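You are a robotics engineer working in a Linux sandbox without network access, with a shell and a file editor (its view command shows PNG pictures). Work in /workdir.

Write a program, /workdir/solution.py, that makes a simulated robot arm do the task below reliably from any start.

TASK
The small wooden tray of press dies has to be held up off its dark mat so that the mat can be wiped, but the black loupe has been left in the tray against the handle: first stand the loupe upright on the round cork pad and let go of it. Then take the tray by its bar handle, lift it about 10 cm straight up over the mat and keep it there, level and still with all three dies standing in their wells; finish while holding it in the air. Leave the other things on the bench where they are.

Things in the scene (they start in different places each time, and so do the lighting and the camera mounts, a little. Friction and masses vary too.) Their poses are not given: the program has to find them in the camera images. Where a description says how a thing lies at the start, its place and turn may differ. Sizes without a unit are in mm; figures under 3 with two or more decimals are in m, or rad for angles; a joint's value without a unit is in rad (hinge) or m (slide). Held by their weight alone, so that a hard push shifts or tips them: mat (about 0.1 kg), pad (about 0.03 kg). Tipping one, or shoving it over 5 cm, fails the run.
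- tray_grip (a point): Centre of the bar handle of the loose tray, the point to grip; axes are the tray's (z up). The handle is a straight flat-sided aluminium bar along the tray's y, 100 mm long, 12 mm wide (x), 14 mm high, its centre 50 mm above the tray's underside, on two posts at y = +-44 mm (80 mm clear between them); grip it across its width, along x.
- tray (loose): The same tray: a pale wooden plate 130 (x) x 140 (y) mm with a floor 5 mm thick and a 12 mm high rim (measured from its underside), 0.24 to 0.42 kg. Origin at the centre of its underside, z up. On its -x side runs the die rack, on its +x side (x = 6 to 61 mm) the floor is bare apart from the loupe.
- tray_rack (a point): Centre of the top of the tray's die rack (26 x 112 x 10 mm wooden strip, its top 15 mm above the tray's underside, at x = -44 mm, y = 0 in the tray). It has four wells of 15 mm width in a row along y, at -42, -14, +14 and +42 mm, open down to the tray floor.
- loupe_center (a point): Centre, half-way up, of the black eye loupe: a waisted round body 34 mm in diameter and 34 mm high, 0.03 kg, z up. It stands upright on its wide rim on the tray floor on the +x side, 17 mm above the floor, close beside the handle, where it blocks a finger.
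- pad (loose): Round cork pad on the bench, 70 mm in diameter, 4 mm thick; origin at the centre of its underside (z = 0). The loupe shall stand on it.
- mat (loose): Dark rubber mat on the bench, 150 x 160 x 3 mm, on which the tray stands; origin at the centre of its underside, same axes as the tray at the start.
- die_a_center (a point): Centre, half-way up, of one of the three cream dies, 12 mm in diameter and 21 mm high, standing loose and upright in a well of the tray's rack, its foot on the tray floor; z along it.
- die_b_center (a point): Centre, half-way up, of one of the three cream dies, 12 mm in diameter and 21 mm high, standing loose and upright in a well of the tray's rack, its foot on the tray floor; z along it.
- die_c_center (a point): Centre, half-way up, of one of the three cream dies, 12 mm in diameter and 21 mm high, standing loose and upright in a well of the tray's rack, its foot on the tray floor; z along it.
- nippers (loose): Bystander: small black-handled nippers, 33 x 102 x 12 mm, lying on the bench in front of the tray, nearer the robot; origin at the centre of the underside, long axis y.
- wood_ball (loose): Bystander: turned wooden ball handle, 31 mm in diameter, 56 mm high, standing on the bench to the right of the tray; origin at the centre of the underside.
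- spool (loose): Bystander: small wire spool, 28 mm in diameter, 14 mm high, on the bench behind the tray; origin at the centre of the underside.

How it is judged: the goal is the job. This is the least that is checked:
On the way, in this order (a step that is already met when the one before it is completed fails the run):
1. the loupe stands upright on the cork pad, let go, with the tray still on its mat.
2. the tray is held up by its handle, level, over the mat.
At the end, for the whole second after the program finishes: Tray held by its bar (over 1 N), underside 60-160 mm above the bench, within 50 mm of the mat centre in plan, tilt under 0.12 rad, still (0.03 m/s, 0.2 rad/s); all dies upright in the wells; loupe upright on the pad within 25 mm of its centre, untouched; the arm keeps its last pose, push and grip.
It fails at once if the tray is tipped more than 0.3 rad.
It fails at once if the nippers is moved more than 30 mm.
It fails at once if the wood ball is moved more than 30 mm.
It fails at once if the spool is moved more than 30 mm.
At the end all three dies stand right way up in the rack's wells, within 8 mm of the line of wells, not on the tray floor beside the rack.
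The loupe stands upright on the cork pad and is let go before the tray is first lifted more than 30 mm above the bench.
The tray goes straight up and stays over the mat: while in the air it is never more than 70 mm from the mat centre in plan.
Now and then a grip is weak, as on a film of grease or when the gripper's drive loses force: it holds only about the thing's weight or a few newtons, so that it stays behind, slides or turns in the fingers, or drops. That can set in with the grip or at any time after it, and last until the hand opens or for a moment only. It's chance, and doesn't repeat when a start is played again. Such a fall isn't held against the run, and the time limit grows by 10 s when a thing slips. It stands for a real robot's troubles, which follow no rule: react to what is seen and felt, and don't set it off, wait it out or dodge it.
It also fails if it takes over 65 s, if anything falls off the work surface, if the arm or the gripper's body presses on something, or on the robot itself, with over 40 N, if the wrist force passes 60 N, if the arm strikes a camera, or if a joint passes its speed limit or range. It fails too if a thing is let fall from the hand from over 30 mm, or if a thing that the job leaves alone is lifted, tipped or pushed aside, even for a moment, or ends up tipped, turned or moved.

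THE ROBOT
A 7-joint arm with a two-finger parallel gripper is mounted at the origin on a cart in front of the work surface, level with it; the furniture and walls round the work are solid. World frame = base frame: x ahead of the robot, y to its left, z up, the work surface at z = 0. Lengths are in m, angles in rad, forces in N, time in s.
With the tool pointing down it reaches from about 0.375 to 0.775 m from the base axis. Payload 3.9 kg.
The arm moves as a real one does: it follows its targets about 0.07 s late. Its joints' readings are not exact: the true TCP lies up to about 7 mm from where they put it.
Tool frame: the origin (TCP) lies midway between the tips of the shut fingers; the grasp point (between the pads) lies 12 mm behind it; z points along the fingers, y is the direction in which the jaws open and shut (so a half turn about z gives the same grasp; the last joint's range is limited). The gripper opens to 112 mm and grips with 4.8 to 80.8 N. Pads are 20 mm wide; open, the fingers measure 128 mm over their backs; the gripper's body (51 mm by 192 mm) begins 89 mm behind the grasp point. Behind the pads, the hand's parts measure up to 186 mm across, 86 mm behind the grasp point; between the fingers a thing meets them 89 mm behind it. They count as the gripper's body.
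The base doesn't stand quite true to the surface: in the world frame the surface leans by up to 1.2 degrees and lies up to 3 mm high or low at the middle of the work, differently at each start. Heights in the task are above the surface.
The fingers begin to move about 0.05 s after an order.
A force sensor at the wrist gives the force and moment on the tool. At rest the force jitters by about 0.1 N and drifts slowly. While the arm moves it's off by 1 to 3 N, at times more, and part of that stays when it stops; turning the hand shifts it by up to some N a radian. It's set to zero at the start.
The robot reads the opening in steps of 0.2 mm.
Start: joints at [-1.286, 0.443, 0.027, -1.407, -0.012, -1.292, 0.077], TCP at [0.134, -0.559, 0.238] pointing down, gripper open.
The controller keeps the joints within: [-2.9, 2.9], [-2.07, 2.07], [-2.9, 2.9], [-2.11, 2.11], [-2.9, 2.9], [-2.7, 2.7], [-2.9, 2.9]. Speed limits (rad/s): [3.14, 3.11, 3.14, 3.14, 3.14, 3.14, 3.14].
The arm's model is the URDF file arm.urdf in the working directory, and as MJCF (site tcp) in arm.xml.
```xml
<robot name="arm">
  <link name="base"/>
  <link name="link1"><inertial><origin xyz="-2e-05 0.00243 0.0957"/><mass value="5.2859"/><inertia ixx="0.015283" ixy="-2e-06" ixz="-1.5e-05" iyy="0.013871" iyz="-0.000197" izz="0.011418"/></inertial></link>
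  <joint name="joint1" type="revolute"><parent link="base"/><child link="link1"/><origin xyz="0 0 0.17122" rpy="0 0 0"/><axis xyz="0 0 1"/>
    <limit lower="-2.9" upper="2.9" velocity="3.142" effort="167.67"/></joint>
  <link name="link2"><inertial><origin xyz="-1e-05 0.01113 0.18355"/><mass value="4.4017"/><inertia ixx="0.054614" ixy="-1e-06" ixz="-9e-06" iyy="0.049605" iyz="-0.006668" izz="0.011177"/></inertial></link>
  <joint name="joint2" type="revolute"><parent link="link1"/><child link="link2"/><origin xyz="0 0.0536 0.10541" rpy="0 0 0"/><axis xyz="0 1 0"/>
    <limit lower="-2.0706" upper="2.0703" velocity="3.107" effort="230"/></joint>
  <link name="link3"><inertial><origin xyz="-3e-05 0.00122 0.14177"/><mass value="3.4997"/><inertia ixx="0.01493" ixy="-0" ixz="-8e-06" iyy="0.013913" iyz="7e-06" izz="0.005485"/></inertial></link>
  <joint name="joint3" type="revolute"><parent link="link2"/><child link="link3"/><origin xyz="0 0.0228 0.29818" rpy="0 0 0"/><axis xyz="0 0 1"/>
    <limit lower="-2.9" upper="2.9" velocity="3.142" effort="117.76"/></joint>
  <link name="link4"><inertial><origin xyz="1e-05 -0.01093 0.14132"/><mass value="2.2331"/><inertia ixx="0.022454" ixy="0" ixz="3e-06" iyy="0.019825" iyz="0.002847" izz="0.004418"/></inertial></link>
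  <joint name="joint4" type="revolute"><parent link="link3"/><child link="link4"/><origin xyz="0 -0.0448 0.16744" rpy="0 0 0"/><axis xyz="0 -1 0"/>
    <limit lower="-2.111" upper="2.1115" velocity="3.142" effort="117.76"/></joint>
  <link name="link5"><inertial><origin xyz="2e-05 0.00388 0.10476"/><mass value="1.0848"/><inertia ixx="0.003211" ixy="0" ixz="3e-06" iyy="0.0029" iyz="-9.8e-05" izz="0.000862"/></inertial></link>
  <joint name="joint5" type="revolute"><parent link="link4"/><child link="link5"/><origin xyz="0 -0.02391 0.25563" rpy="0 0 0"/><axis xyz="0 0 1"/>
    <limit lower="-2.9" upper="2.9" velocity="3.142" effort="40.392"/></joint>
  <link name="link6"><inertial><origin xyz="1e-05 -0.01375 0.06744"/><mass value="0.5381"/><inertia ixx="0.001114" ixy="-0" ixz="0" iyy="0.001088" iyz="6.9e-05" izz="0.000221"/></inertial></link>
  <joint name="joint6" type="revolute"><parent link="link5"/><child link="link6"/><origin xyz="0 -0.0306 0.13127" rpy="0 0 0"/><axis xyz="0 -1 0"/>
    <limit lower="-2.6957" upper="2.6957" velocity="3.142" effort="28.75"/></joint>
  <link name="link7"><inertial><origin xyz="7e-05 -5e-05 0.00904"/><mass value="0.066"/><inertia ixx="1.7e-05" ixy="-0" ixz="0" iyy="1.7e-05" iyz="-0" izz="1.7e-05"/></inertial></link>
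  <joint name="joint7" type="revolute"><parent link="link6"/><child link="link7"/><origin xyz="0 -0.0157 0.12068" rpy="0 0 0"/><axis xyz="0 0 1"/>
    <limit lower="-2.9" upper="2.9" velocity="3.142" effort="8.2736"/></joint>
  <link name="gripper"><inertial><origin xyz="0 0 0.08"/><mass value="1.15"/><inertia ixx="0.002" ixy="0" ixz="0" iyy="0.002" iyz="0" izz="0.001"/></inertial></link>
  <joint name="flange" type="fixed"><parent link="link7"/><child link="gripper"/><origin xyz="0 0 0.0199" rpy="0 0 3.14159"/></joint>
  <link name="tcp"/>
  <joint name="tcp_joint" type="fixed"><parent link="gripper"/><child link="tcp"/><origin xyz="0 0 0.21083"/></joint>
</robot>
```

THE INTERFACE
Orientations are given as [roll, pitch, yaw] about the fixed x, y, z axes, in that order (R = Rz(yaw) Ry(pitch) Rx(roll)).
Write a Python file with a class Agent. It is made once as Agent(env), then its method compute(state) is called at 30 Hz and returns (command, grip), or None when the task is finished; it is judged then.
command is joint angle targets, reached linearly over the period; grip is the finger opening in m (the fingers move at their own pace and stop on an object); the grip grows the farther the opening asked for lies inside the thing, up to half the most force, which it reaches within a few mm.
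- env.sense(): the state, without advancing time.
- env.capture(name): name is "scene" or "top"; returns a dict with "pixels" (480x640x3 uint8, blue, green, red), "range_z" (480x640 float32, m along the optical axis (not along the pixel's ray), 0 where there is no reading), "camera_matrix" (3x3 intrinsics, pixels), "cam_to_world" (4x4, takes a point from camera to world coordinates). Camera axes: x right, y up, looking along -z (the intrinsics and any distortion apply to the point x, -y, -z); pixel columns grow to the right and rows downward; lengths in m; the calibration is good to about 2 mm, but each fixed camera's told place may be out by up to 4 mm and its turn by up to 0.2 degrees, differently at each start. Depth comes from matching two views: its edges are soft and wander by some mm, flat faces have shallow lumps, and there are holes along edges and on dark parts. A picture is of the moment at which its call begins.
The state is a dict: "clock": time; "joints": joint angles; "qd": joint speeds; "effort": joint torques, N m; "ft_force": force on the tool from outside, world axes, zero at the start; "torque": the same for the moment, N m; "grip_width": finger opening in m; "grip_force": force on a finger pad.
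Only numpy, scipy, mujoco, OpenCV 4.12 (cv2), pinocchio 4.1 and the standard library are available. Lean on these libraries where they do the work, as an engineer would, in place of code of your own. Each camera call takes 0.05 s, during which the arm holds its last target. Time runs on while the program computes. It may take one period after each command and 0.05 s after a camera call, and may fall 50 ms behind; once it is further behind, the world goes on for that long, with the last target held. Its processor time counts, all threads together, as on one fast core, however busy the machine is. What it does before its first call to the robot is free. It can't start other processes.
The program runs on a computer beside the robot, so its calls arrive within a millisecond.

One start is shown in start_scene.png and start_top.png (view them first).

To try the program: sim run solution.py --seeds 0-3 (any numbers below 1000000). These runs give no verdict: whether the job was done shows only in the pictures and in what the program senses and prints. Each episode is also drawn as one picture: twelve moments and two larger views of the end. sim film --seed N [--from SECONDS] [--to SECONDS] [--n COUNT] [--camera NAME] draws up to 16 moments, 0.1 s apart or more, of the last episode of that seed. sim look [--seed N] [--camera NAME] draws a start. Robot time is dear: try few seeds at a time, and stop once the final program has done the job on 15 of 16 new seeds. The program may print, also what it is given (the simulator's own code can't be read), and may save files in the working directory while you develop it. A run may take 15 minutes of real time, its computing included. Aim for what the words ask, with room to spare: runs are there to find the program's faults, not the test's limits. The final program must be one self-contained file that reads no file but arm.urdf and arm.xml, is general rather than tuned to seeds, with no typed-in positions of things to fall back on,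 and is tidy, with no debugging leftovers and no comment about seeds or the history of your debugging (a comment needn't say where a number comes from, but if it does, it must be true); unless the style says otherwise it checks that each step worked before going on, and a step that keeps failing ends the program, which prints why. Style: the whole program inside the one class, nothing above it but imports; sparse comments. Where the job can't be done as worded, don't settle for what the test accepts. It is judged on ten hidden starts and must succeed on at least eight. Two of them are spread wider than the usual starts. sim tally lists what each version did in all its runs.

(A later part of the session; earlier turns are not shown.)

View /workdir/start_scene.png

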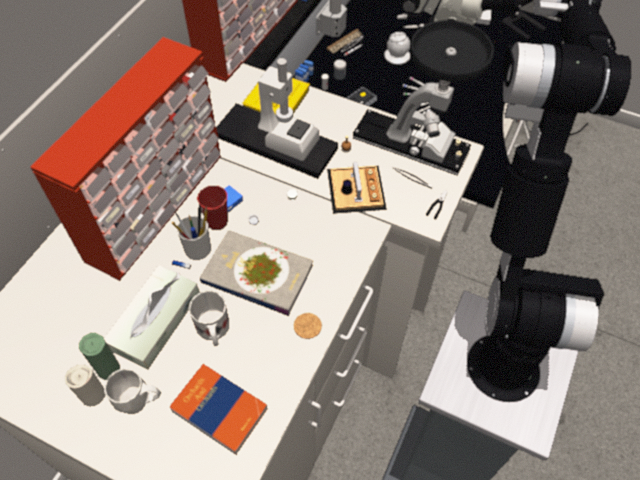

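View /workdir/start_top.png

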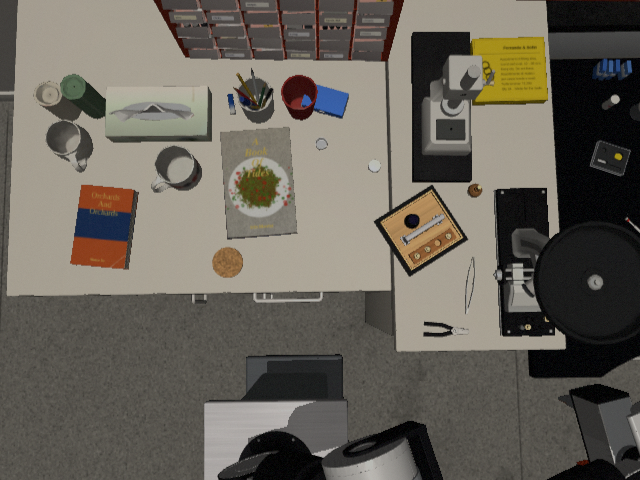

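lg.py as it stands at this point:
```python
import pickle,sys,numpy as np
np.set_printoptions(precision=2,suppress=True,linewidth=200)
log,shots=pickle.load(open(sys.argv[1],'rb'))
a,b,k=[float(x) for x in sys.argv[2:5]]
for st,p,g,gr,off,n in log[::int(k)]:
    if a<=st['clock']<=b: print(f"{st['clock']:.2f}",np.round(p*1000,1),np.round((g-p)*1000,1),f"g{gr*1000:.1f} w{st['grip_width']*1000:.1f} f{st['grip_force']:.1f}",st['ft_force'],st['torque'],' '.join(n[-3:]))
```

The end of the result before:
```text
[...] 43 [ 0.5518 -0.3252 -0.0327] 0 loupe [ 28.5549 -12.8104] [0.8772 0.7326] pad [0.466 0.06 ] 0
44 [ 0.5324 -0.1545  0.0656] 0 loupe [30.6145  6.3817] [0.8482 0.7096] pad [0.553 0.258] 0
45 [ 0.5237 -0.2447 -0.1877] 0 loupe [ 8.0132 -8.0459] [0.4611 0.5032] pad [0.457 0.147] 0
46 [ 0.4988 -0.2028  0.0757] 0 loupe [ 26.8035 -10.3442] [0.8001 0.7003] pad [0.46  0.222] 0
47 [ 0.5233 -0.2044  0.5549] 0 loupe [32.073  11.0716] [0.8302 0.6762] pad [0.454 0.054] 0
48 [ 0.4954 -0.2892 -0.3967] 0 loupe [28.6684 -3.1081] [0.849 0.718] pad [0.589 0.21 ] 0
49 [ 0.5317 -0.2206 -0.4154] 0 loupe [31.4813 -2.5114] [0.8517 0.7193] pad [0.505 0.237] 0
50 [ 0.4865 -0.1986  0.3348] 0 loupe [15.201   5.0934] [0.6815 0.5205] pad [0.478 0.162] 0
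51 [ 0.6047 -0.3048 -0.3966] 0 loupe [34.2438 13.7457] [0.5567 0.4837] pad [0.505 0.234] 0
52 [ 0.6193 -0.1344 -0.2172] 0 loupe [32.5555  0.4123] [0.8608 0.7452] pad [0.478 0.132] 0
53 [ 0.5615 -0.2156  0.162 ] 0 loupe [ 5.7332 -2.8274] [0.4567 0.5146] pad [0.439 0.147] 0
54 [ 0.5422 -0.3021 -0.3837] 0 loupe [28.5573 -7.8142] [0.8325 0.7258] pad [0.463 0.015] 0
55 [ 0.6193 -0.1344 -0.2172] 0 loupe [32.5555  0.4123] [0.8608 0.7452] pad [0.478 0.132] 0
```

```bash
cd /workdir; cat solution.py devtail.py > dev.py; sim run dev.py --seeds 2,6
```

```text
seed 2: ran (30.58 s, 0.18 s of it while the program computed)
  peaks (forces smoothed over 0.04 s; joint_speed as a share of its limit): {'wrist_N': 16.63, 'joint_speed': 0.79}
  printed:
    tray [ 0.58613697 -0.2048475   0.04300983] loupe [0.01480877 0.00325539] pad [0.442 0.138]
    draw width 0.03362 40.389692187309265
    draw width 0.03362 40.38979947566986
    loupe width 0.034235 5.396461486816406
    down True [0.44206556 0.13800867 0.00457717] 0.034235
    tray [ 0.58639475 -0.2050005   0.04371024] loupe-pad [0.00577433 0.00638919]
    Stopped at 29.2 s: the arm cannot reach [ 0.337 -0.25   0.18 ]
    /workdir/logs/2182286_1858.pkl offset [1.5 4.7 0.6]
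seed 6: ran (35.85 s, 0.42 s of it while the program computed)
  peaks (forces smoothed over 0.04 s; joint_speed as a share of its limit): {'wrist_N': 12.6, 'joint_speed': 0.8}
  printed:
    tray [ 0.60357601 -0.26354693 -0.24134216] loupe [ 0.02955979 -0.00864958] pad [0.523 0.24 ]
    loupe width 0.03362 40.38960663045145
    down True [0.52301032 0.24010635 0.00958583] 0.03362
    tray [ 0.60372462 -0.26378958 -0.23944239] loupe-pad [ 0.00282708 -0.00018214]
    bar width 0.011685 40.347989201545715
    /workdir/logs/2182263_1857.pkl offset [ 1.9  6.2 -2.7]
seed 2 drawn, picture: /workdir/pics/film_12_2.png
seed 6 drawn, picture: /workdir/pics/film_12_6.png
2 run
```

```bash
cd /workdir; python lg.py logs/2182286_1858.pkl 14.5 26 3 | cut -c1-170; python lg.py logs/2182263_1857.pkl 29 36 4| cut -c1-170
```

View /workdir/pics/film_12_6.png

```text
14.53 [ 618.8 -199.9   67.7] [ -3.5  -0.4 -12.6] g52.0 w52.1 f0.0 [-0.7   1.26 -0.37] [-0.02 -0.21 -0.01] transfer_loupe:79 draw_out:107 move:256
14.63 [ 616.4 -200.2   56.4] [ -3.   -0.2 -13.4] g52.0 w52.1 f0.0 [-0.88  2.2   0.81] [-0.01 -0.2  -0.01] transfer_loupe:79 draw_out:107 move:256
14.73 [ 613.6 -200.3   42.8] [ -2.2  -0.2 -12. ] g52.0 w52.1 f0.0 [-0.48  1.9   0.6 ] [-0.02 -0.21  0.  ] transfer_loupe:79 draw_out:107 move:256
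14.83 [ 611.1 -200.4   29.9] [-1.2 -0.2 -8.7] g52.0 w52.1 f0.0 [-0.79  1.95 -0.32] [-0.01 -0.21 -0.01] transfer_loupe:79 draw_out:107 move:256
14.93 [ 609.3 -200.4   20. ] [-0.3 -0.2 -4.4] g52.0 w52.1 f0.0 [-1.07  1.71 -0.92] [-0.02 -0.21 -0.01] transfer_loupe:79 draw_out:107 move:256
15.03 [ 608.5 -200.5   14.6] [ 0.3 -0.1 -0.6] g52.0 w52.1 f0.0 [-0.67  1.23 -0.52] [-0.02 -0.22 -0.01] transfer_loupe:79 draw_out:107 move:256
15.13 [ 608.5 -200.5   13.5] [ 0.2 -0.1  0.5] g52.0 w52.1 f0.0 [-0.49  1.79  0.15] [-0.02 -0.21 -0.  ] transfer_loupe:79 draw_out:108 move:256
15.23 [ 608.6 -200.6   13.3] [-1.2 -0.1  0.7] g52.0 w52.1 f0.0 [-0.21  1.67  0.33] [-0.02 -0.22 -0.01] transfer_loupe:79 draw_out:108 move:256
15.33 [ 606.6 -200.2   11.7] [-1.8 -0.6  2.3] g52.0 w52.1 f0.0 [-0.23  2.32  0.6 ] [-0.01 -0.24 -0.  ] transfer_loupe:79 draw_out:108 move:256
15.43 [ 603.9 -200.2    9.6] [-1.6 -0.7  4.4] g52.0 w52.1 f2.6 [4.77 3.74 5.12] [ 0.57 -1.13 -0.19] transfer_loupe:79 draw_out:108 move:256
15.53 [ 600.4 -200.3   10.6] [ 0.5 -0.6  3.4] g52.0 w52.1 f0.0 [-0.97  1.46 -0.59] [-0.02 -0.17 -0.01] transfer_loupe:79 draw_out:108 move:256
15.63 [ 599.5 -200.9   12. ] [ 1.3 -0.   2. ] g52.0 w52.1 f0.0 [-0.53  1.67 -0.12] [-0.02 -0.2   0.  ] transfer_loupe:79 draw_out:109 settle:260
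15.73 [ 600.  -201.1   13. ] [0.8 0.1 1. ] g52.0 w52.1 f0.0 [-0.12  1.68  0.14] [-0.01 -0.21 -0.01] transfer_loupe:79 draw_out:109 settle:260
15.83 [ 600.1 -201.1   13.3] [0.6 0.1 0.7] g52.0 w52.1 f0.0 [-0.35  1.79 -0.16] [-0.01 -0.21 -0.01] transfer_loupe:79 draw_out:109 settle:260
15.93 [ 600.2 -201.1   13.5] [0.6 0.2 0.5] g47.5 w51.7 f0.0 [-0.26  1.96 -0.1 ] [-0.01 -0.21 -0.01] transfer_loupe:79 draw_out:110 close:204
16.03 [ 600.3 -201.1   13.7] [0.5 0.2 0.3] g43.0 w48.2 f0.0 [-0.38  1.68 -0.02] [-0.02 -0.21 -0.  ] transfer_loupe:79 draw_out:110 close:204
16.13 [ 600.4 -201.1   13.8] [0.4 0.2 0.2] g38.5 w43.7 f0.0 [-0.44  1.8  -0.18] [-0.01 -0.2  -0.01] transfer_loupe:79 draw_out:110 close:204
16.23 [ 600.4 -201.1   13.8] [0.4 0.2 0.2] g34.0 w39.2 f0.0 [-0.25  1.72  0.01] [-0.01 -0.21 -0.01] transfer_loupe:79 draw_out:110 close:204
16.33 [ 600.4 -201.1   13.8] [0.4 0.2 0.2] g29.5 w34.6 f0.0 [-0.31  2.24 -0.05] [ 0.04 -0.2  -0.02] transfer_loupe:79 draw_out:110 close:204
16.43 [ 600.4 -201.2   13.8] [0.4 0.2 0.2] g25.0 w33.6 f40.4 [-0.25  1.73 -0.34] [-0.01 -0.22 -0.01] transfer_loupe:79 draw_out:110 close:204
16.53 [ 600.4 -201.1   13.8] [0.4 0.2 0.2] g20.5 w33.6 f40.4 [-0.26  1.83 -0.25] [-0.   -0.21 -0.01] transfer_loupe:79 draw_out:110 close:204
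16.63 [ 600.4 -201.1   13.8] [0.4 0.2 0.2] g20.5 w33.6 f40.4 [-0.36  1.85 -0.2 ] [-0.01 -0.22 -0.01] draw_out:110 close:205 wait:295
16.73 [ 600.4 -201.1   13.8] [0.4 0.2 0.2] g20.5 w33.6 f40.4 [-0.2   1.72 -0.29] [-0.01 -0.22 -0.01] draw_out:110 close:205 wait:295
16.83 [ 600.4 -201.2   13.8] [0.8 0.2 0.2] g20.5 w33.6 f40.4 [-0.16  1.77 -0.3 ] [-0.01 -0.21 -0.01] transfer_loupe:79 draw_out:112 move:256
16.93 [ 600.4 -201.1   13.9] [2.9 0.3 0.3] g20.5 w33.6 f40.4 [-0.85  1.77 -0.66] [-0.01 -0.18 -0.01] transfer_loupe:79 draw_out:112 move:256
17.03 [ 604.3 -202.1   15.9] [ 2.9  1.4 -1.6] g20.5 w33.6 f40.4 [ 0.51  1.27 -1.34] [-0.01 -0.22 -0.01] transfer_loupe:79 draw_out:112 move:256
17.13 [ 609.3 -203.4   19. ] [ 2.4  2.9 -4.3] g20.5 w33.6 f40.4 [-0.73  1.72 -0.46] [-0.02 -0.21 -0.01] transfer_loupe:79 draw_out:112 move:256
17.23 [ 613.1 -204.    18.4] [ 2.4  3.7 -3.5] g20.5 w33.6 f40.4 [-0.03  2.13 -0.64] [-0.02 -0.22 -0.  ] transfer_loupe:79 draw_out:112 move:256
17.33 [ 616.1 -203.2   16.6] [ 1.5  2.9 -1.6] g20.5 w33.6 f40.4 [-0.23  2.08 -0.39] [-0.01 -0.24 -0.01] transfer_loupe:79 draw_out:112 move:256
17.43 [ 617.8 -202.1   15.4] [ 0.2  1.9 -0.4] g20.5 w33.6 f40.4 [-0.18  1.64 -1.08] [-0.   -0.25 -0.01] transfer_loupe:79 draw_out:112 move:256
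17.53 [ 618.  -201.4   15.1] [ 0.   1.2 -0.1] g20.5 w33.6 f40.4 [-0.22  1.79 -0.79] [ 0.   -0.22 -0.01] transfer_loupe:79 draw_out:113 settle:260
17.63 [ 618.  -200.9   15.1] [-0.   0.7 -0.1] g52.0 w33.6 f40.4 [-0.27  1.42 -0.42] [ 0.   -0.22 -0.01] transfer_loupe:79 draw_out:115 set_grip:195
17.73 [ 618.  -200.5   15.1] [-0.1  0.3 -0.1] g52.0 w36.5 f0.0 [-0.3   1.48 -0.19] [-0.02 -0.2  -0.  ] transfer_loupe:79 draw_out:115 set_grip:195
17.83 [ 618.  -200.4   15. ] [-0.1  0.2 -0. ] g52.0 w47.1 f0.0 [-0.3   1.7  -0.21] [ 0.01 -0.21 -0.  ] transfer_loupe:79 draw_out:115 set_grip:195
17.93 [ 618.  -200.3   15. ] [-0.1  0.1 -0.1] g52.0 w51.5 f0.0 [-0.44  1.54 -0.14] [-0.02 -0.2  -0.01] job:59 transfer_loupe:84 move:256
18.03 [ 618.1 -200.1   15. ] [-0.1 -0.1 -0.1] g52.0 w51.9 f0.0 [-0.39  1.25  0.11] [-0.02 -0.21  0.  ] job:59 transfer_loupe:84 move:256
18.13 [ 618.1 -199.2   12. ] [-0.1 -1.   2.7] g52.0 w52.1 f0.0 [ 0.22  1.86 -0.37] [-0.02 -0.23 -0.01] job:59 transfer_loupe:84 move:256
18.23 [ 617.5 -197.    10. ] [ 0.5 -3.2  4.4] g52.0 w52.1 f0.0 [ 0.28  1.44 -0.32] [-0.02 -0.18 -0.01] job:59 transfer_loupe:84 move:256
18.33 [ 618.2 -195.5   10.1] [-0.2 -4.7  3.9] g52.0 w52.1 f0.0 [ 0.16  1.68 -0.2 ] [-0.01 -0.16 -0.  ] job:59 transfer_loupe:84 move:256
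18.43 [ 618.4 -195.2   10.3] [-0.4 -5.   3.4] g52.0 w52.1 f0.0 [-0.12  1.92  0.43] [-0.03 -0.1  -0.01] job:59 transfer_loupe:84 move:256
18.53 [ 618.4 -195.3   10.3] [-0.4 -5.   3.1] g52.0 w52.1 f0.0 [-0.25  2.08 -0.85] [-0.02 -0.07 -0.01] job:59 transfer_loupe:84 move:256
18.63 [ 618.3 -195.4   10.3] [-0.3 -4.9  2.8] g52.0 w52.1 f0.0 [-0.47  1.72 -0.19] [-0.03 -0.02 -0.  ] job:59 transfer_loupe:84 move:256
18.73 [ 618.2 -195.4   10.4] [-0.3 -4.8  2.7] g52.0 w52.1 f0.0 [-0.18  1.97 -0.13] [-0.02  0.   -0.  ] job:59 transfer_loupe:84 move:256
18.83 [ 618.2 -196.3   10.7] [-0.2 -3.9  2.3] g52.0 w52.1 f0.0 [-0.06  1.96 -0.14] [-0.02  0.01 -0.01] job:59 transfer_loupe:84 move:256
18.93 [ 618.1 -197.7   11.5] [-0.2 -2.5  1.5] g52.0 w52.1 f0.0 [-0.37  1.89  0.11] [-0.03  0.02 -0.  ] job:59 transfer_loupe:85 settle:260
19.03 [ 618.2 -198.9   12. ] [-0.2 -1.3  1. ] g52.0 w52.1 f0.0 [-0.59  1.82 -0.26] [-0.03  0.01 -0.01] job:59 transfer_loupe:85 settle:260
19.13 [ 618.  -199.5   12.3] [-0.1 -0.7  0.7] g52.0 w52.1 f0.0 [-0.35  1.65 -0.14] [-0.03  0.01 -0.01] job:59 transfer_loupe:85 settle:260
19.23 [ 618.  -199.9   12.6] [-0.  -0.3  0.4] g47.5 w51.7 f0.0 [-0.36  1.67 -0.07] [-0.03  0.01 -0.01] job:59 transfer_loupe:86 close:204
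19.33 [ 618.  -200.1   12.8] [-0.  -0.1  0.2] g43.0 w48.2 f0.0 [-0.33  1.8  -0.04] [-0.03  0.01 -0.  ] job:59 transfer_loupe:86 close:204
19.43 [ 618.  -200.2   12.9] [-0.  -0.   0.1] g38.5 w43.7 f0.0 [-0.34  1.84 -0.13] [-0.02  0.    0.  ] job:59 transfer_loupe:86 close:204
19.53 [ 618.  -200.2   13. ] [-0. -0.  0.] g34.0 w39.2 f0.0 [-0.19  1.82 -0.2 ] [-0.03  0.01 -0.  ] job:59 transfer_loupe:86 close:204
19.63 [ 618.  -200.2   13. ] [-0. -0.  0.] g29.5 w34.6 f0.2 [-0.28  1.78 -0.1 ] [-0.05  0.01 -0.01] job:59 transfer_loupe:86 close:204
19.73 [ 618.  -200.2   13. ] [-0. -0.  0.] g25.0 w33.6 f40.4 [-0.32  1.71 -0.25] [-0.02  0.   -0.01] job:59 transfer_loupe:86 close:204
19.83 [ 618.  -200.2   13. ] [-0. -0.  0.] g20.5 w33.6 f40.4 [-0.36  1.8  -0.3 ] [-0.03  0.   -0.01] job:59 transfer_loupe:86 close:204
19.93 [ 618.  -200.2   13. ] [-0. -0. -0.] g20.5 w34.2 f5.7 [-0.34  1.95  0.22] [ 0.04  0.02 -0.01] transfer_loupe:86 close:205 wait:295
20.03 [ 618.  -200.2   13. ] [-0. -0. -0.] g20.5 w34.2 f5.4 [-0.35  2.03  0.37] [ 0.05  0.01 -0.01] transfer_loupe:86 close:205 wait:295
20.13 [ 618.  -200.2   13. ] [-0.  -0.   0.8] g20.5 w34.2 f5.4 [-0.35  2.13  0.22] [ 0.05  0.01 -0.01] job:59 transfer_loupe:91 move:256
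20.23 [ 618.2 -200.2   13.5] [-0.2  0.   2.2] g20.5 w34.2 f5.4 [-0.06  2.34 -0.94] [-0.02  0.03 -0.01] job:59 transfer_loupe:91 move:256
20.33 [ 618.9 -200.4   15.3] [-0.9  0.2  0.8] g20.5 w34.2 f5.4 [-0.21  1.34 -0.28] [-0.03  0.01 -0.01] job:59 transfer_loupe:92 move:256
20.43 [ 618.5 -200.3   16. ] [-0.6  0.1  1.6] g20.5 w34.2 f5.4 [-0.4   1.62 -0.47] [-0.02  0.01 -0.01] job:59 transfer_loupe:92 move:256
20.53 [ 617.3 -200.    16.9] [ 0.7 -0.2  6. ] g20.5 w34.2 f5.4 [-0.08  1.64 -1.42] [-0.02  0.   -0.01] job:59 transfer_loupe:92 move:256
20.63 [ 615.5 -199.4   21.4] [ 2.5 -0.8 11. ] g20.5 w34.2 f5.4 [-0.72  2.61 -1.28] [-0.03  0.04 -0.  ] job:59 transfer_loupe:92 move:256
20.73 [ 616.1 -199.3   31.5] [ 1.9 -0.9 12.9] g20.5 w34.2 f5.4 [-0.15  2.63 -0.89] [ 0.01 -0.02 -0.03] job:59 transfer_loupe:92 move:256
20.83 [ 617.1 -200.    44.8] [ 0.8 -0.2 12. ] g20.5 w34.2 f5.4 [-1.13  1.83 -0.44] [-0.03  0.   -0.02] job:59 transfer_loupe:92 move:256
20.93 [ 617.8 -200.3   58.2] [0.1 0.1 9.2] g20.5 w34.2 f5.4 [0.05 1.26 0.18] [-0.03  0.01  0.  ] job:59 transfer_loupe:92 move:256
21.03 [ 618.2 -200.4   69. ] [-0.2  0.2  5.1] g20.5 w34.2 f5.4 [-0.32  2.51  0.71] [-0.03  0.02 -0.01] job:59 transfer_loupe:92 move:256
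21.13 [ 618.3 -200.4   75.5] [-0.4  0.1  1.2] g20.5 w34.2 f5.4 [-0.67  1.26  0.05] [-0.02  0.01 -0.01] job:59 transfer_loupe:92 move:256
21.23 [ 618.2 -200.3   77.6] [-0.3  0.1 -0.6] g20.5 w34.2 f5.4 [-0.73  1.93 -0.16] [-0.02  0.01 -0.01] job:59 transfer_loupe:93 move:256
21.33 [ 618.1 -200.2   77.6] [-0.6  1.  -0.6] g20.5 w34.2 f5.4 [-0.56  1.72 -0.41] [-0.02  0.02 -0.01] job:59 transfer_loupe:93 move:256
21.43 [ 618.1 -200.2   77.7] [-2.7  4.9 -0.7] g20.5 w34.2 f5.4 [-0.46  1.56 -0.93] [-0.01  0.02 -0.01] job:59 transfer_loupe:93 move:256
21.53 [ 615.  -198.7   77.8] [-3.8 11.7 -0.8] g20.5 w34.2 f5.4 [ 0.01  0.75 -0.45] [-0.1  -0.01 -0.01] job:59 transfer_loupe:93 move:256
21.63 [ 609.9 -190.5   77.1] [-5.7 16.8 -0.1] g20.5 w34.2 f5.4 [-1.11  1.21 -0.73] [-0.12 -0.02 -0.01] job:59 transfer_loupe:93 move:256
21.73 [ 602.9 -176.4   77.1] [-8.2 21.  -0.1] g20.5 w34.2 f5.4 [-0.35  0.55  1.01] [-0.1  -0.02 -0.01] job:59 transfer_loupe:93 move:256
21.83 [ 593.4 -157.4   77.2] [-10.9  25.3  -0.2] g20.5 w34.2 f5.4 [ 1.1  -0.81 -0.62] [-0.07 -0.02 -0.01] job:59 transfer_loupe:93 move:256
21.93 [ 581.4 -133.9   77.3] [-13.1  29.1  -0.3] g20.5 w34.2 f5.4 [ 0.39  0.12 -0.36] [-0.07 -0.02 -0.  ] job:59 transfer_loupe:93 move:256
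22.03 [ 567.2 -106.3   77.5] [-14.7  32.   -0.5] g20.5 w34.2 f5.4 [0.84 0.28 0.72] [-0.06 -0.   -0.02] job:59 transfer_loupe:93 move:256
22.13 [551.5 -75.6  77.7] [-15.8  33.5  -0.7] g20.5 w34.2 f5.4 [-0.62  0.34  1.54] [-0.04 -0.   -0.01] job:59 transfer_loupe:93 move:256
22.23 [534.8 -43.1  77.8] [-16.2  33.8  -0.8] g20.5 w34.2 f5.4 [-0.41  0.02 -0.65] [-0.03  0.01 -0.01] job:59 transfer_loupe:93 move:256
22.33 [518.  -10.2  78. ] [-15.9  32.7  -1. ] g20.5 w34.2 f5.4 [0.26 1.49 0.85] [-0.01  0.01 -0.01] job:59 transfer_loupe:93 move:256
22.43 [501.6  21.8  78.1] [-14.9  30.2  -1.1] g20.5 w34.2 f5.4 [-0.77  1.78 -0.12] [ 0.01  0.03 -0.01] job:59 transfer_loupe:93 move:256
22.53 [486.4  51.5  78.2] [-13.3  26.7  -1.2] g20.5 w34.2 f5.4 [-0.07  1.32 -0.42] [ 0.02  0.03 -0.  ] job:59 transfer_loupe:93 move:256
22.63 [473.   77.7  78.2] [-11.1  22.1  -1.2] g20.5 w34.2 f5.4 [0.02 1.39 0.48] [ 0.02  0.03 -0.01] job:59 transfer_loupe:93 move:256
22.73 [461.8  99.6  78.2] [-8.6 17.  -1.2] g20.5 w34.2 f5.4 [-0.88  1.84 -0.32] [ 0.03  0.05 -0.01] job:59 transfer_loupe:93 move:256
22.83 [453.1 116.3  78.2] [-6.  11.8 -1.2] g20.5 w34.2 f5.4 [-1.66  2.1  -0.92] [ 0.03  0.04 -0.01] job:59 transfer_loupe:93 move:256
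22.93 [447.2 127.9  78.1] [-3.6  6.9 -1.1] g20.5 w34.2 f5.4 [-0.67  1.49 -0.69] [ 0.03  0.03 -0.01] job:59 transfer_loupe:93 move:256
23.03 [443.7 134.8  77.7] [-1.5  2.8 -0.7] g20.5 w34.2 f5.4 [-0.98  1.74 -0.35] [ 0.02  0.04 -0.  ] job:59 transfer_loupe:93 move:256
23.13 [442.2 137.6  77.3] [-0.2  0.4 -0.3] g20.5 w34.2 f5.4 [-0.8   1.57  0.04] [ 0.    0.03 -0.01] job:59 transfer_loupe:93 move:256
23.23 [442.  138.1  77.2] [ 0.  -0.1 -1.3] g20.5 w34.2 f5.4 [-0.22  1.45 -0.17] [-0.04  0.02 -0.01] job:59 transfer_loupe:94 move:256
23.33 [442.6 138.3  76.8] [-0.6 -0.3 -7.1] g20.5 w34.2 f5.4 [-0.24  1.65  0.01] [-0.04  0.03 -0.01] job:59 transfer_loupe:94 move:256
23.43 [444.  138.9  73.1] [ -2.   -0.9 -14.8] g20.5 w34.2 f5.4 [0.11 1.63 1.05] [-0.02  0.01 -0.01] job:59 transfer_loupe:94 move:256
23.53 [443.9 138.8  61.1] [ -1.9  -0.8 -16.8] g20.5 w34.2 f5.4 [ 0.13  1.58 -0.09] [-0.03  0.02 -0.01] job:59 transfer_loupe:94 move:256
23.63 [443.1 138.6  45.9] [ -1.1  -0.6 -14.4] g20.5 w34.2 f5.4 [-0.14  1.46 -0.09] [-0.03  0.02 -0.01] job:59 transfer_loupe:94 move:256
23.73 [442.5 138.4  32.6] [-0.5 -0.4 -9.1] g20.5 w34.2 f5.4 [0.44 1.91 0.08] [-0.03  0.01 -0.01] job:59 transfer_loupe:94 move:256
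23.83 [442.  138.1  23.9] [ 0.  -0.1 -2.8] g20.5 w34.2 f5.4 [-0.19  1.25 -0.57] [-0.03  0.02 -0.01] job:59 transfer_loupe:94 move:256
23.93 [441.8 138.   21.1] [ 0.2  0.  -0.1] g20.5 w34.2 f5.4 [-0.61  1.53 -0.75] [-0.03  0.02 -0.01] transfer_loupe:95 touch_down:175 wait:295
24.03 [441.9 138.   21. ] [ 0.1 -0.  -0.4] g20.5 w34.2 f5.4 [-0.24  1.89 -0.24] [-0.03 -0.   -0.01] job:59 transfer_loupe:95 touch_down:179
24.13 [442.2 138.2  21. ] [-0.2 -0.2 -1.6] g20.5 w34.2 f5.4 [0.03 1.77 0.23] [-0.03  0.01 -0.  ] job:59 transfer_loupe:95 touch_down:179
24.23 [442.9 138.4  20.2] [-0.9 -0.4 -2. ] g20.5 w34.2 f5.4 [0.33 1.79 0.31] [-0.01 -0.03 -0.  ] job:59 transfer_loupe:95 touch_down:179
24.33 [442.3 138.2  18.6] [-0.3 -0.2 -1.6] g20.5 w34.2 f5.4 [-0.62  1.38 -0.01] [-0.02  0.02 -0.01] job:59 transfer_loupe:95 touch_down:179
24.43 [442.1 138.1  17.1] [-0.1 -0.1 -1.3] g20.5 w34.2 f5.4 [-0.4   1.46 -0.35] [-0.03  0.02 -0.01] job:59 transfer_loupe:95 touch_down:179
24.53 [442.  138.   15.8] [-0.  -0.  -1.2] g20.5 w34.2 f5.4 [-0.45  1.37  0.04] [-0.02  0.01 -0.01] job:59 transfer_loupe:95 touch_down:179
24.63 [442.  138.   14.5] [-0.  -0.  -1.1] g20.5 w34.2 f5.4 [-0.25  1.4  -0.27] [-0.04  0.01 -0.01] job:59 transfer_loupe:95 touch_down:179
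24.73 [442.  138.   13.3] [-0.  -0.  -1.1] g20.5 w34.2 f5.4 [-0.33  1.2  -0.63] [-0.03  0.01 -0.02] job:59 transfer_loupe:95 touch_down:179
24.83 [442.  138.   12.1] [-0.  -0.  -1.1] g20.5 w34.2 f5.4 [-0.48  1.83 -0.25] [-0.03  0.01 -0.01] job:59 transfer_loupe:95 touch_down:179
24.93 [442.  138.   10.9] [-0.  -0.  -1.1] g20.5 w34.2 f5.4 [-0.37  1.74 -0.26] [-0.03  0.01 -0.01] job:59 transfer_loupe:95 touch_down:179
25.03 [442.  138.    9.7] [-0.  -0.  -1.1] g20.5 w34.2 f5.4 [-0.44  1.68  0.16] [-0.06 -0.   -0.01] job:59 transfer_loupe:95 touch_down:179
25.13 [442.1 138.    8.5] [-0.1 -0.  -1.1] g20.5 w34.2 f5.4 [-0.19  1.53  0.63] [-0.06  0.01  0.  ] job:59 transfer_loupe:95 touch_down:179
25.23 [442.1 138.    7.3] [-0.1 -0.  -1.1] g20.5 w34.2 f5.4 [-0.04  1.39  0.53] [-0.06  0.   -0.  ] job:59 transfer_loupe:95 touch_down:179
25.33 [442.  138.    6.1] [-0.  -0.  -1.1] g20.5 w34.2 f5.4 [-0.56  1.13  0.07] [-0.06  0.01 -0.02] job:59 transfer_loupe:95 touch_down:179
25.43 [442.  138.    4.9] [-0.  -0.  -1.1] g20.5 w34.2 f5.4 [-0.53  1.47  0.6 ] [-0.06 -0.   -0.01] job:59 transfer_loupe:95 touch_down:179
25.53 [442.5 138.    4.5] [-0.5 -0.  -0.7] g52.0 w34.9 f8.8 [-1.27  0.87 18.09] [-0.08  0.19 -0.01] job:59 transfer_loupe:97 set_grip:195
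25.63 [442.7 136.9   4.5] [-0.7  1.1 -0.7] g52.0 w43.9 f6.0 [-0.9  -2.77 12.24] [-0.84  0.13 -0.  ] job:59 transfer_loupe:97 set_grip:195
25.73 [442.7 136.8   4.5] [-0.7  1.2 -0.7] g52.0 w50.8 f5.5 [-0.76 -2.51 11.15] [-0.71  0.08  0.01] job:60 stand_back:288 move:256
25.83 [442.7 136.8   4.5] [-0.7  1.2  2. ] g52.0 w51.9 f5.4 [-0.62 -2.51 10.74] [-0.68  0.06 -0.  ] job:60 stand_back:288 move:256
25.93 [442.4 136.8   4.7] [-0.4  1.2 11.2] g52.0 w51.9 f1.2 [1.58 1.62 1.81] [ 0.05 -0.28 -0.03] job:60 stand_back:288 move:256
29.02 [ 604.1 -262.1   70.3] [-0.3 -1.7 -3.5] g36.0 w36.1 f0.0 [ 1.01 -0.76 -0.19] [-0.03 -0.04 -0.03] job:70 lift_tray:123 move:256
29.15 [ 605.8 -264.3   67.4] [ -2.1   0.5 -13.7] g36.0 w36.1 f0.0 [ 1.55 -0.81  0.18] [-0.05 -0.08 -0.01] job:70 lift_tray:123 move:256
29.28 [ 604.7 -264.5   51.9] [ -1.    0.7 -10. ] g36.0 w36.1 f0.0 [ 1.07 -1.47 -0.23] [-0.03 -0.01 -0.01] job:70 lift_tray:123 move:256
29.42 [ 603.5 -263.5   39.7] [ 0.3 -0.3 -0.7] g36.0 w36.1 f0.0 [ 0.59 -0.76 -0.34] [-0.02 -0.03 -0.  ] job:70 lift_tray:123 move:256
29.55 [ 603.5 -263.6   38.1] [ 0.2 -0.2  0.9] g36.0 w36.1 f0.0 [ 1.15 -0.83 -0.25] [-0.02 -0.04 -0.01] job:70 lift_tray:124 settle:260
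29.68 [ 603.6 -263.6   38.1] [ 0.2 -0.2  0.9] g36.0 w36.1 f0.0 [ 1.28 -0.82 -0.08] [-0.03 -0.05 -0.03] job:70 lift_tray:124 settle:260
29.82 [ 603.6 -263.6   38.1] [ 0.1 -0.1  0.9] g36.0 w36.1 f0.0 [ 1.36 -0.98  0.02] [-0.02 -0.05 -0.02] job:70 lift_tray:124 settle:260
29.95 [ 603.6 -263.7   38.1] [ 0.1 -0.1  0.9] g36.0 w36.1 f0.0 [ 1.42 -0.8  -0.01] [-0.02 -0.05 -0.01] job:70 lift_tray:124 settle:260
30.08 [ 603.6 -263.7   38.1] [ 0.1 -0.1  0.9] g36.0 w36.1 f0.0 [ 1.42 -0.86  0.03] [-0.01 -0.05 -0.02] job:70 lift_tray:124 settle:260
30.22 [ 603.4 -263.6   38. ] [ 0.3 -0.2  1. ] g36.0 w36.1 f0.0 [ 1.   -0.73  0.01] [-0.02 -0.05 -0.01] job:70 lift_tray:124 settle:260
30.35 [ 603.2 -263.5   37.8] [ 0.5 -0.3  1.2] g36.0 w36.1 f0.0 [ 1.25 -1.12 -0.04] [-0.03 -0.05 -0.02] job:70 lift_tray:124 settle:260
30.48 [ 603.2 -263.5   37.8] [ 0.5 -0.3  1.2] g33.0 w36.1 f0.0 [ 1.2  -1.    0.01] [-0.03 -0.05 -0.01] job:70 lift_tray:125 close:204
30.62 [ 603.2 -263.5   37.8] [ 0.5 -0.3  1.2] g27.0 w32.2 f0.0 [ 1.23 -0.93  0.01] [-0.03 -0.05 -0.  ] job:70 lift_tray:125 close:204
30.75 [ 603.2 -263.5   37.8] [ 0.5 -0.3  1.2] g21.0 w26.2 f0.0 [ 1.13 -0.96 -0.08] [-0.03 -0.05 -0.01] job:70 lift_tray:125 close:204
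30.88 [ 603.2 -263.5   37.8] [ 0.5 -0.3  1.2] g15.0 w20.3 f0.0 [ 1.26 -1.05  0.08] [-0.02 -0.05 -0.02] job:70 lift_tray:125 close:204
31.02 [ 603.2 -263.5   37.9] [ 0.5 -0.3  1.1] g9.0 w14.1 f0.0 [ 1.04 -0.92 -0.28] [-0.02 -0.03 -0.01] job:70 lift_tray:125 close:204
31.15 [ 603.1 -263.5   38.2] [ 0.6 -0.3  0.8] g3.0 w11.7 f40.3 [ 1.02 -1.22 -3.55] [-0.04 -0.05 -0.02] job:70 lift_tray:125 close:204
31.28 [ 603.1 -263.5   38.2] [ 0.7 -0.3  0.8] g0.0 w11.7 f40.3 [ 0.95 -0.85 -3.28] [-0.03 -0.07 -0.01] lift_tray:125 close:205 wait:295
31.42 [ 603.1 -263.5   38.2] [ 0.7 -0.3  0.8] g0.0 w11.7 f40.3 [ 0.97 -0.78 -3.43] [-0.02 -0.07 -0.  ] lift_tray:125 close:205 wait:295
31.55 [ 603.1 -263.5   38.2] [ 0.7 -0.3  1. ] g0.0 w11.7 f40.3 [ 0.92 -0.8  -3.54] [-0.02 -0.08  0.  ] job:70 lift_tray:127 move:256
31.68 [ 603.1 -263.5   38.4] [ 0.6 -0.2  2.5] g0.0 w11.7 f40.3 [ 0.9  -0.69 -4.01] [-0.01 -0.04 -0.  ] job:70 lift_tray:127 move:256
31.82 [ 603.7 -263.8   40.5] [ 0.  -0.   4.3] g0.0 w11.7 f40.3 [ 1.49 -1.11 -3.8 ] [-0.08 -0.19 -0.01] job:70 lift_tray:127 move:256
31.95 [ 601.7 -263.2   44.6] [ 2.  -0.6  6.6] g0.0 w11.7 f40.3 [-0.07 -0.71 -4.  ] [-0.01 -0.02 -0.01] job:70 lift_tray:127 move:256
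32.08 [ 602.7 -263.7   52.7] [ 1.  -0.1  7.3] g0.0 w11.7 f40.3 [ 1.75 -0.5  -2.88] [-0.03 -0.11 -0.01] job:70 lift_tray:127 move:256
32.22 [ 603.2 -264.1   62.8] [0.5 0.3 7.9] g0.0 w11.7 f40.3 [ 0.54 -1.04 -3.9 ] [-0.03 -0.07 -0.01] job:70 lift_tray:127 move:256
32.35 [ 603.4 -264.4   74.4] [0.3 0.6 8.4] g0.0 w11.7 f40.3 [ 1.18 -1.83 -2.13] [-0.03 -0.07 -0.  ] job:70 lift_tray:127 move:256
32.48 [ 603.4 -264.7   86.9] [0.3 0.9 8.4] g0.0 w11.7 f40.3 [ 1.07 -0.89 -3.3 ] [-0.03 -0.08 -0.02] job:70 lift_tray:127 move:256
32.62 [ 603.5 -264.5   99.4] [0.2 0.8 7.9] g0.0 w11.7 f40.3 [ 1.22 -0.2  -3.23] [ 0.   -0.08 -0.01] job:70 lift_tray:127 move:256
32.75 [ 603.6 -264.4  111.1] [0.1 0.6 6.9] g0.0 w11.7 f40.3 [ 0.67 -1.08 -3.76] [-0.04 -0.08 -0.01] job:70 lift_tray:127 move:256
32.88 [ 603.6 -264.3  121.3] [0.1 0.5 5.5] g0.0 w11.7 f40.3 [ 0.94 -0.24 -3.56] [-0.04 -0.08 -0.02] job:70 lift_tray:127 move:256
33.02 [ 603.6 -264.2  129.3] [0.1 0.5 3.9] g0.0 w11.7 f40.3 [ 1.05 -0.22 -3.26] [-0.03 -0.07 -0.01] job:70 lift_tray:127 move:256
33.15 [ 603.6 -264.2  134.9] [0.1 0.4 2.2] g0.0 w11.7 f40.3 [ 0.82 -0.88 -3.21] [-0.03 -0.07 -0.02] job:70 lift_tray:127 move:256
33.28 [ 603.6 -264.2  137.9] [0.1 0.4 0.8] g0.0 w11.7 f40.3 [ 0.9  -1.   -2.99] [-0.03 -0.06 -0.02] job:70 lift_tray:127 move:256
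33.42 [ 603.5 -264.2  138.9] [0.2 0.4 0.1] g0.0 w11.7 f40.3 [ 1.05 -1.08 -3.31] [-0.02 -0.08 -0.02] job:70 lift_tray:127 move:256
33.55 [ 603.5 -264.2  138.9] [0.2 0.4 0.1] g0.0 w11.7 f40.3 [ 1.18 -0.95 -3.36] [-0.02 -0.07 -0.02] job:70 lift_tray:128 wait:295
33.68 [ 603.5 -264.2  138.9] [0.2 0.4 0.1] g0.0 w11.7 f40.3 [ 1.14 -0.94 -3.42] [-0.02 -0.07 -0.02] job:70 lift_tray:128 wait:295
33.82 [ 603.5 -264.2  138.9] [0.2 0.4 0.1] g0.0 w11.7 f40.3 [ 1.2  -0.94 -3.34] [-0.03 -0.07 -0.01] job:70 lift_tray:128 wait:295
33.95 [ 603.5 -264.2  138.9] [0.2 0.4 0.1] g0.0 w11.7 f40.3 [ 1.16 -1.   -3.29] [-0.04 -0.07 -0.01] job:70 lift_tray:128 wait:295
34.08 [ 603.5 -264.2  138.9] [0.2 0.4 0.1] g0.0 w11.7 f40.3 [ 1.23 -0.92 -3.28] [-0.02 -0.07 -0.01] job:70 lift_tray:128 wait:295
34.22 [ 603.5 -264.2  138.9] [0.2 0.4 0.1] g0.0 w11.7 f40.3 [ 1.28 -0.95 -3.3 ] [-0.03 -0.07 -0.02] job:70 lift_tray:128 wait:295
34.35 [ 603.5 -264.2  138.9] [0.2 0.4 0.1] g0.0 w11.7 f40.3 [ 1.23 -0.88 -3.29] [-0.02 -0.07 -0.03] job:70 lift_tray:128 wait:295
```

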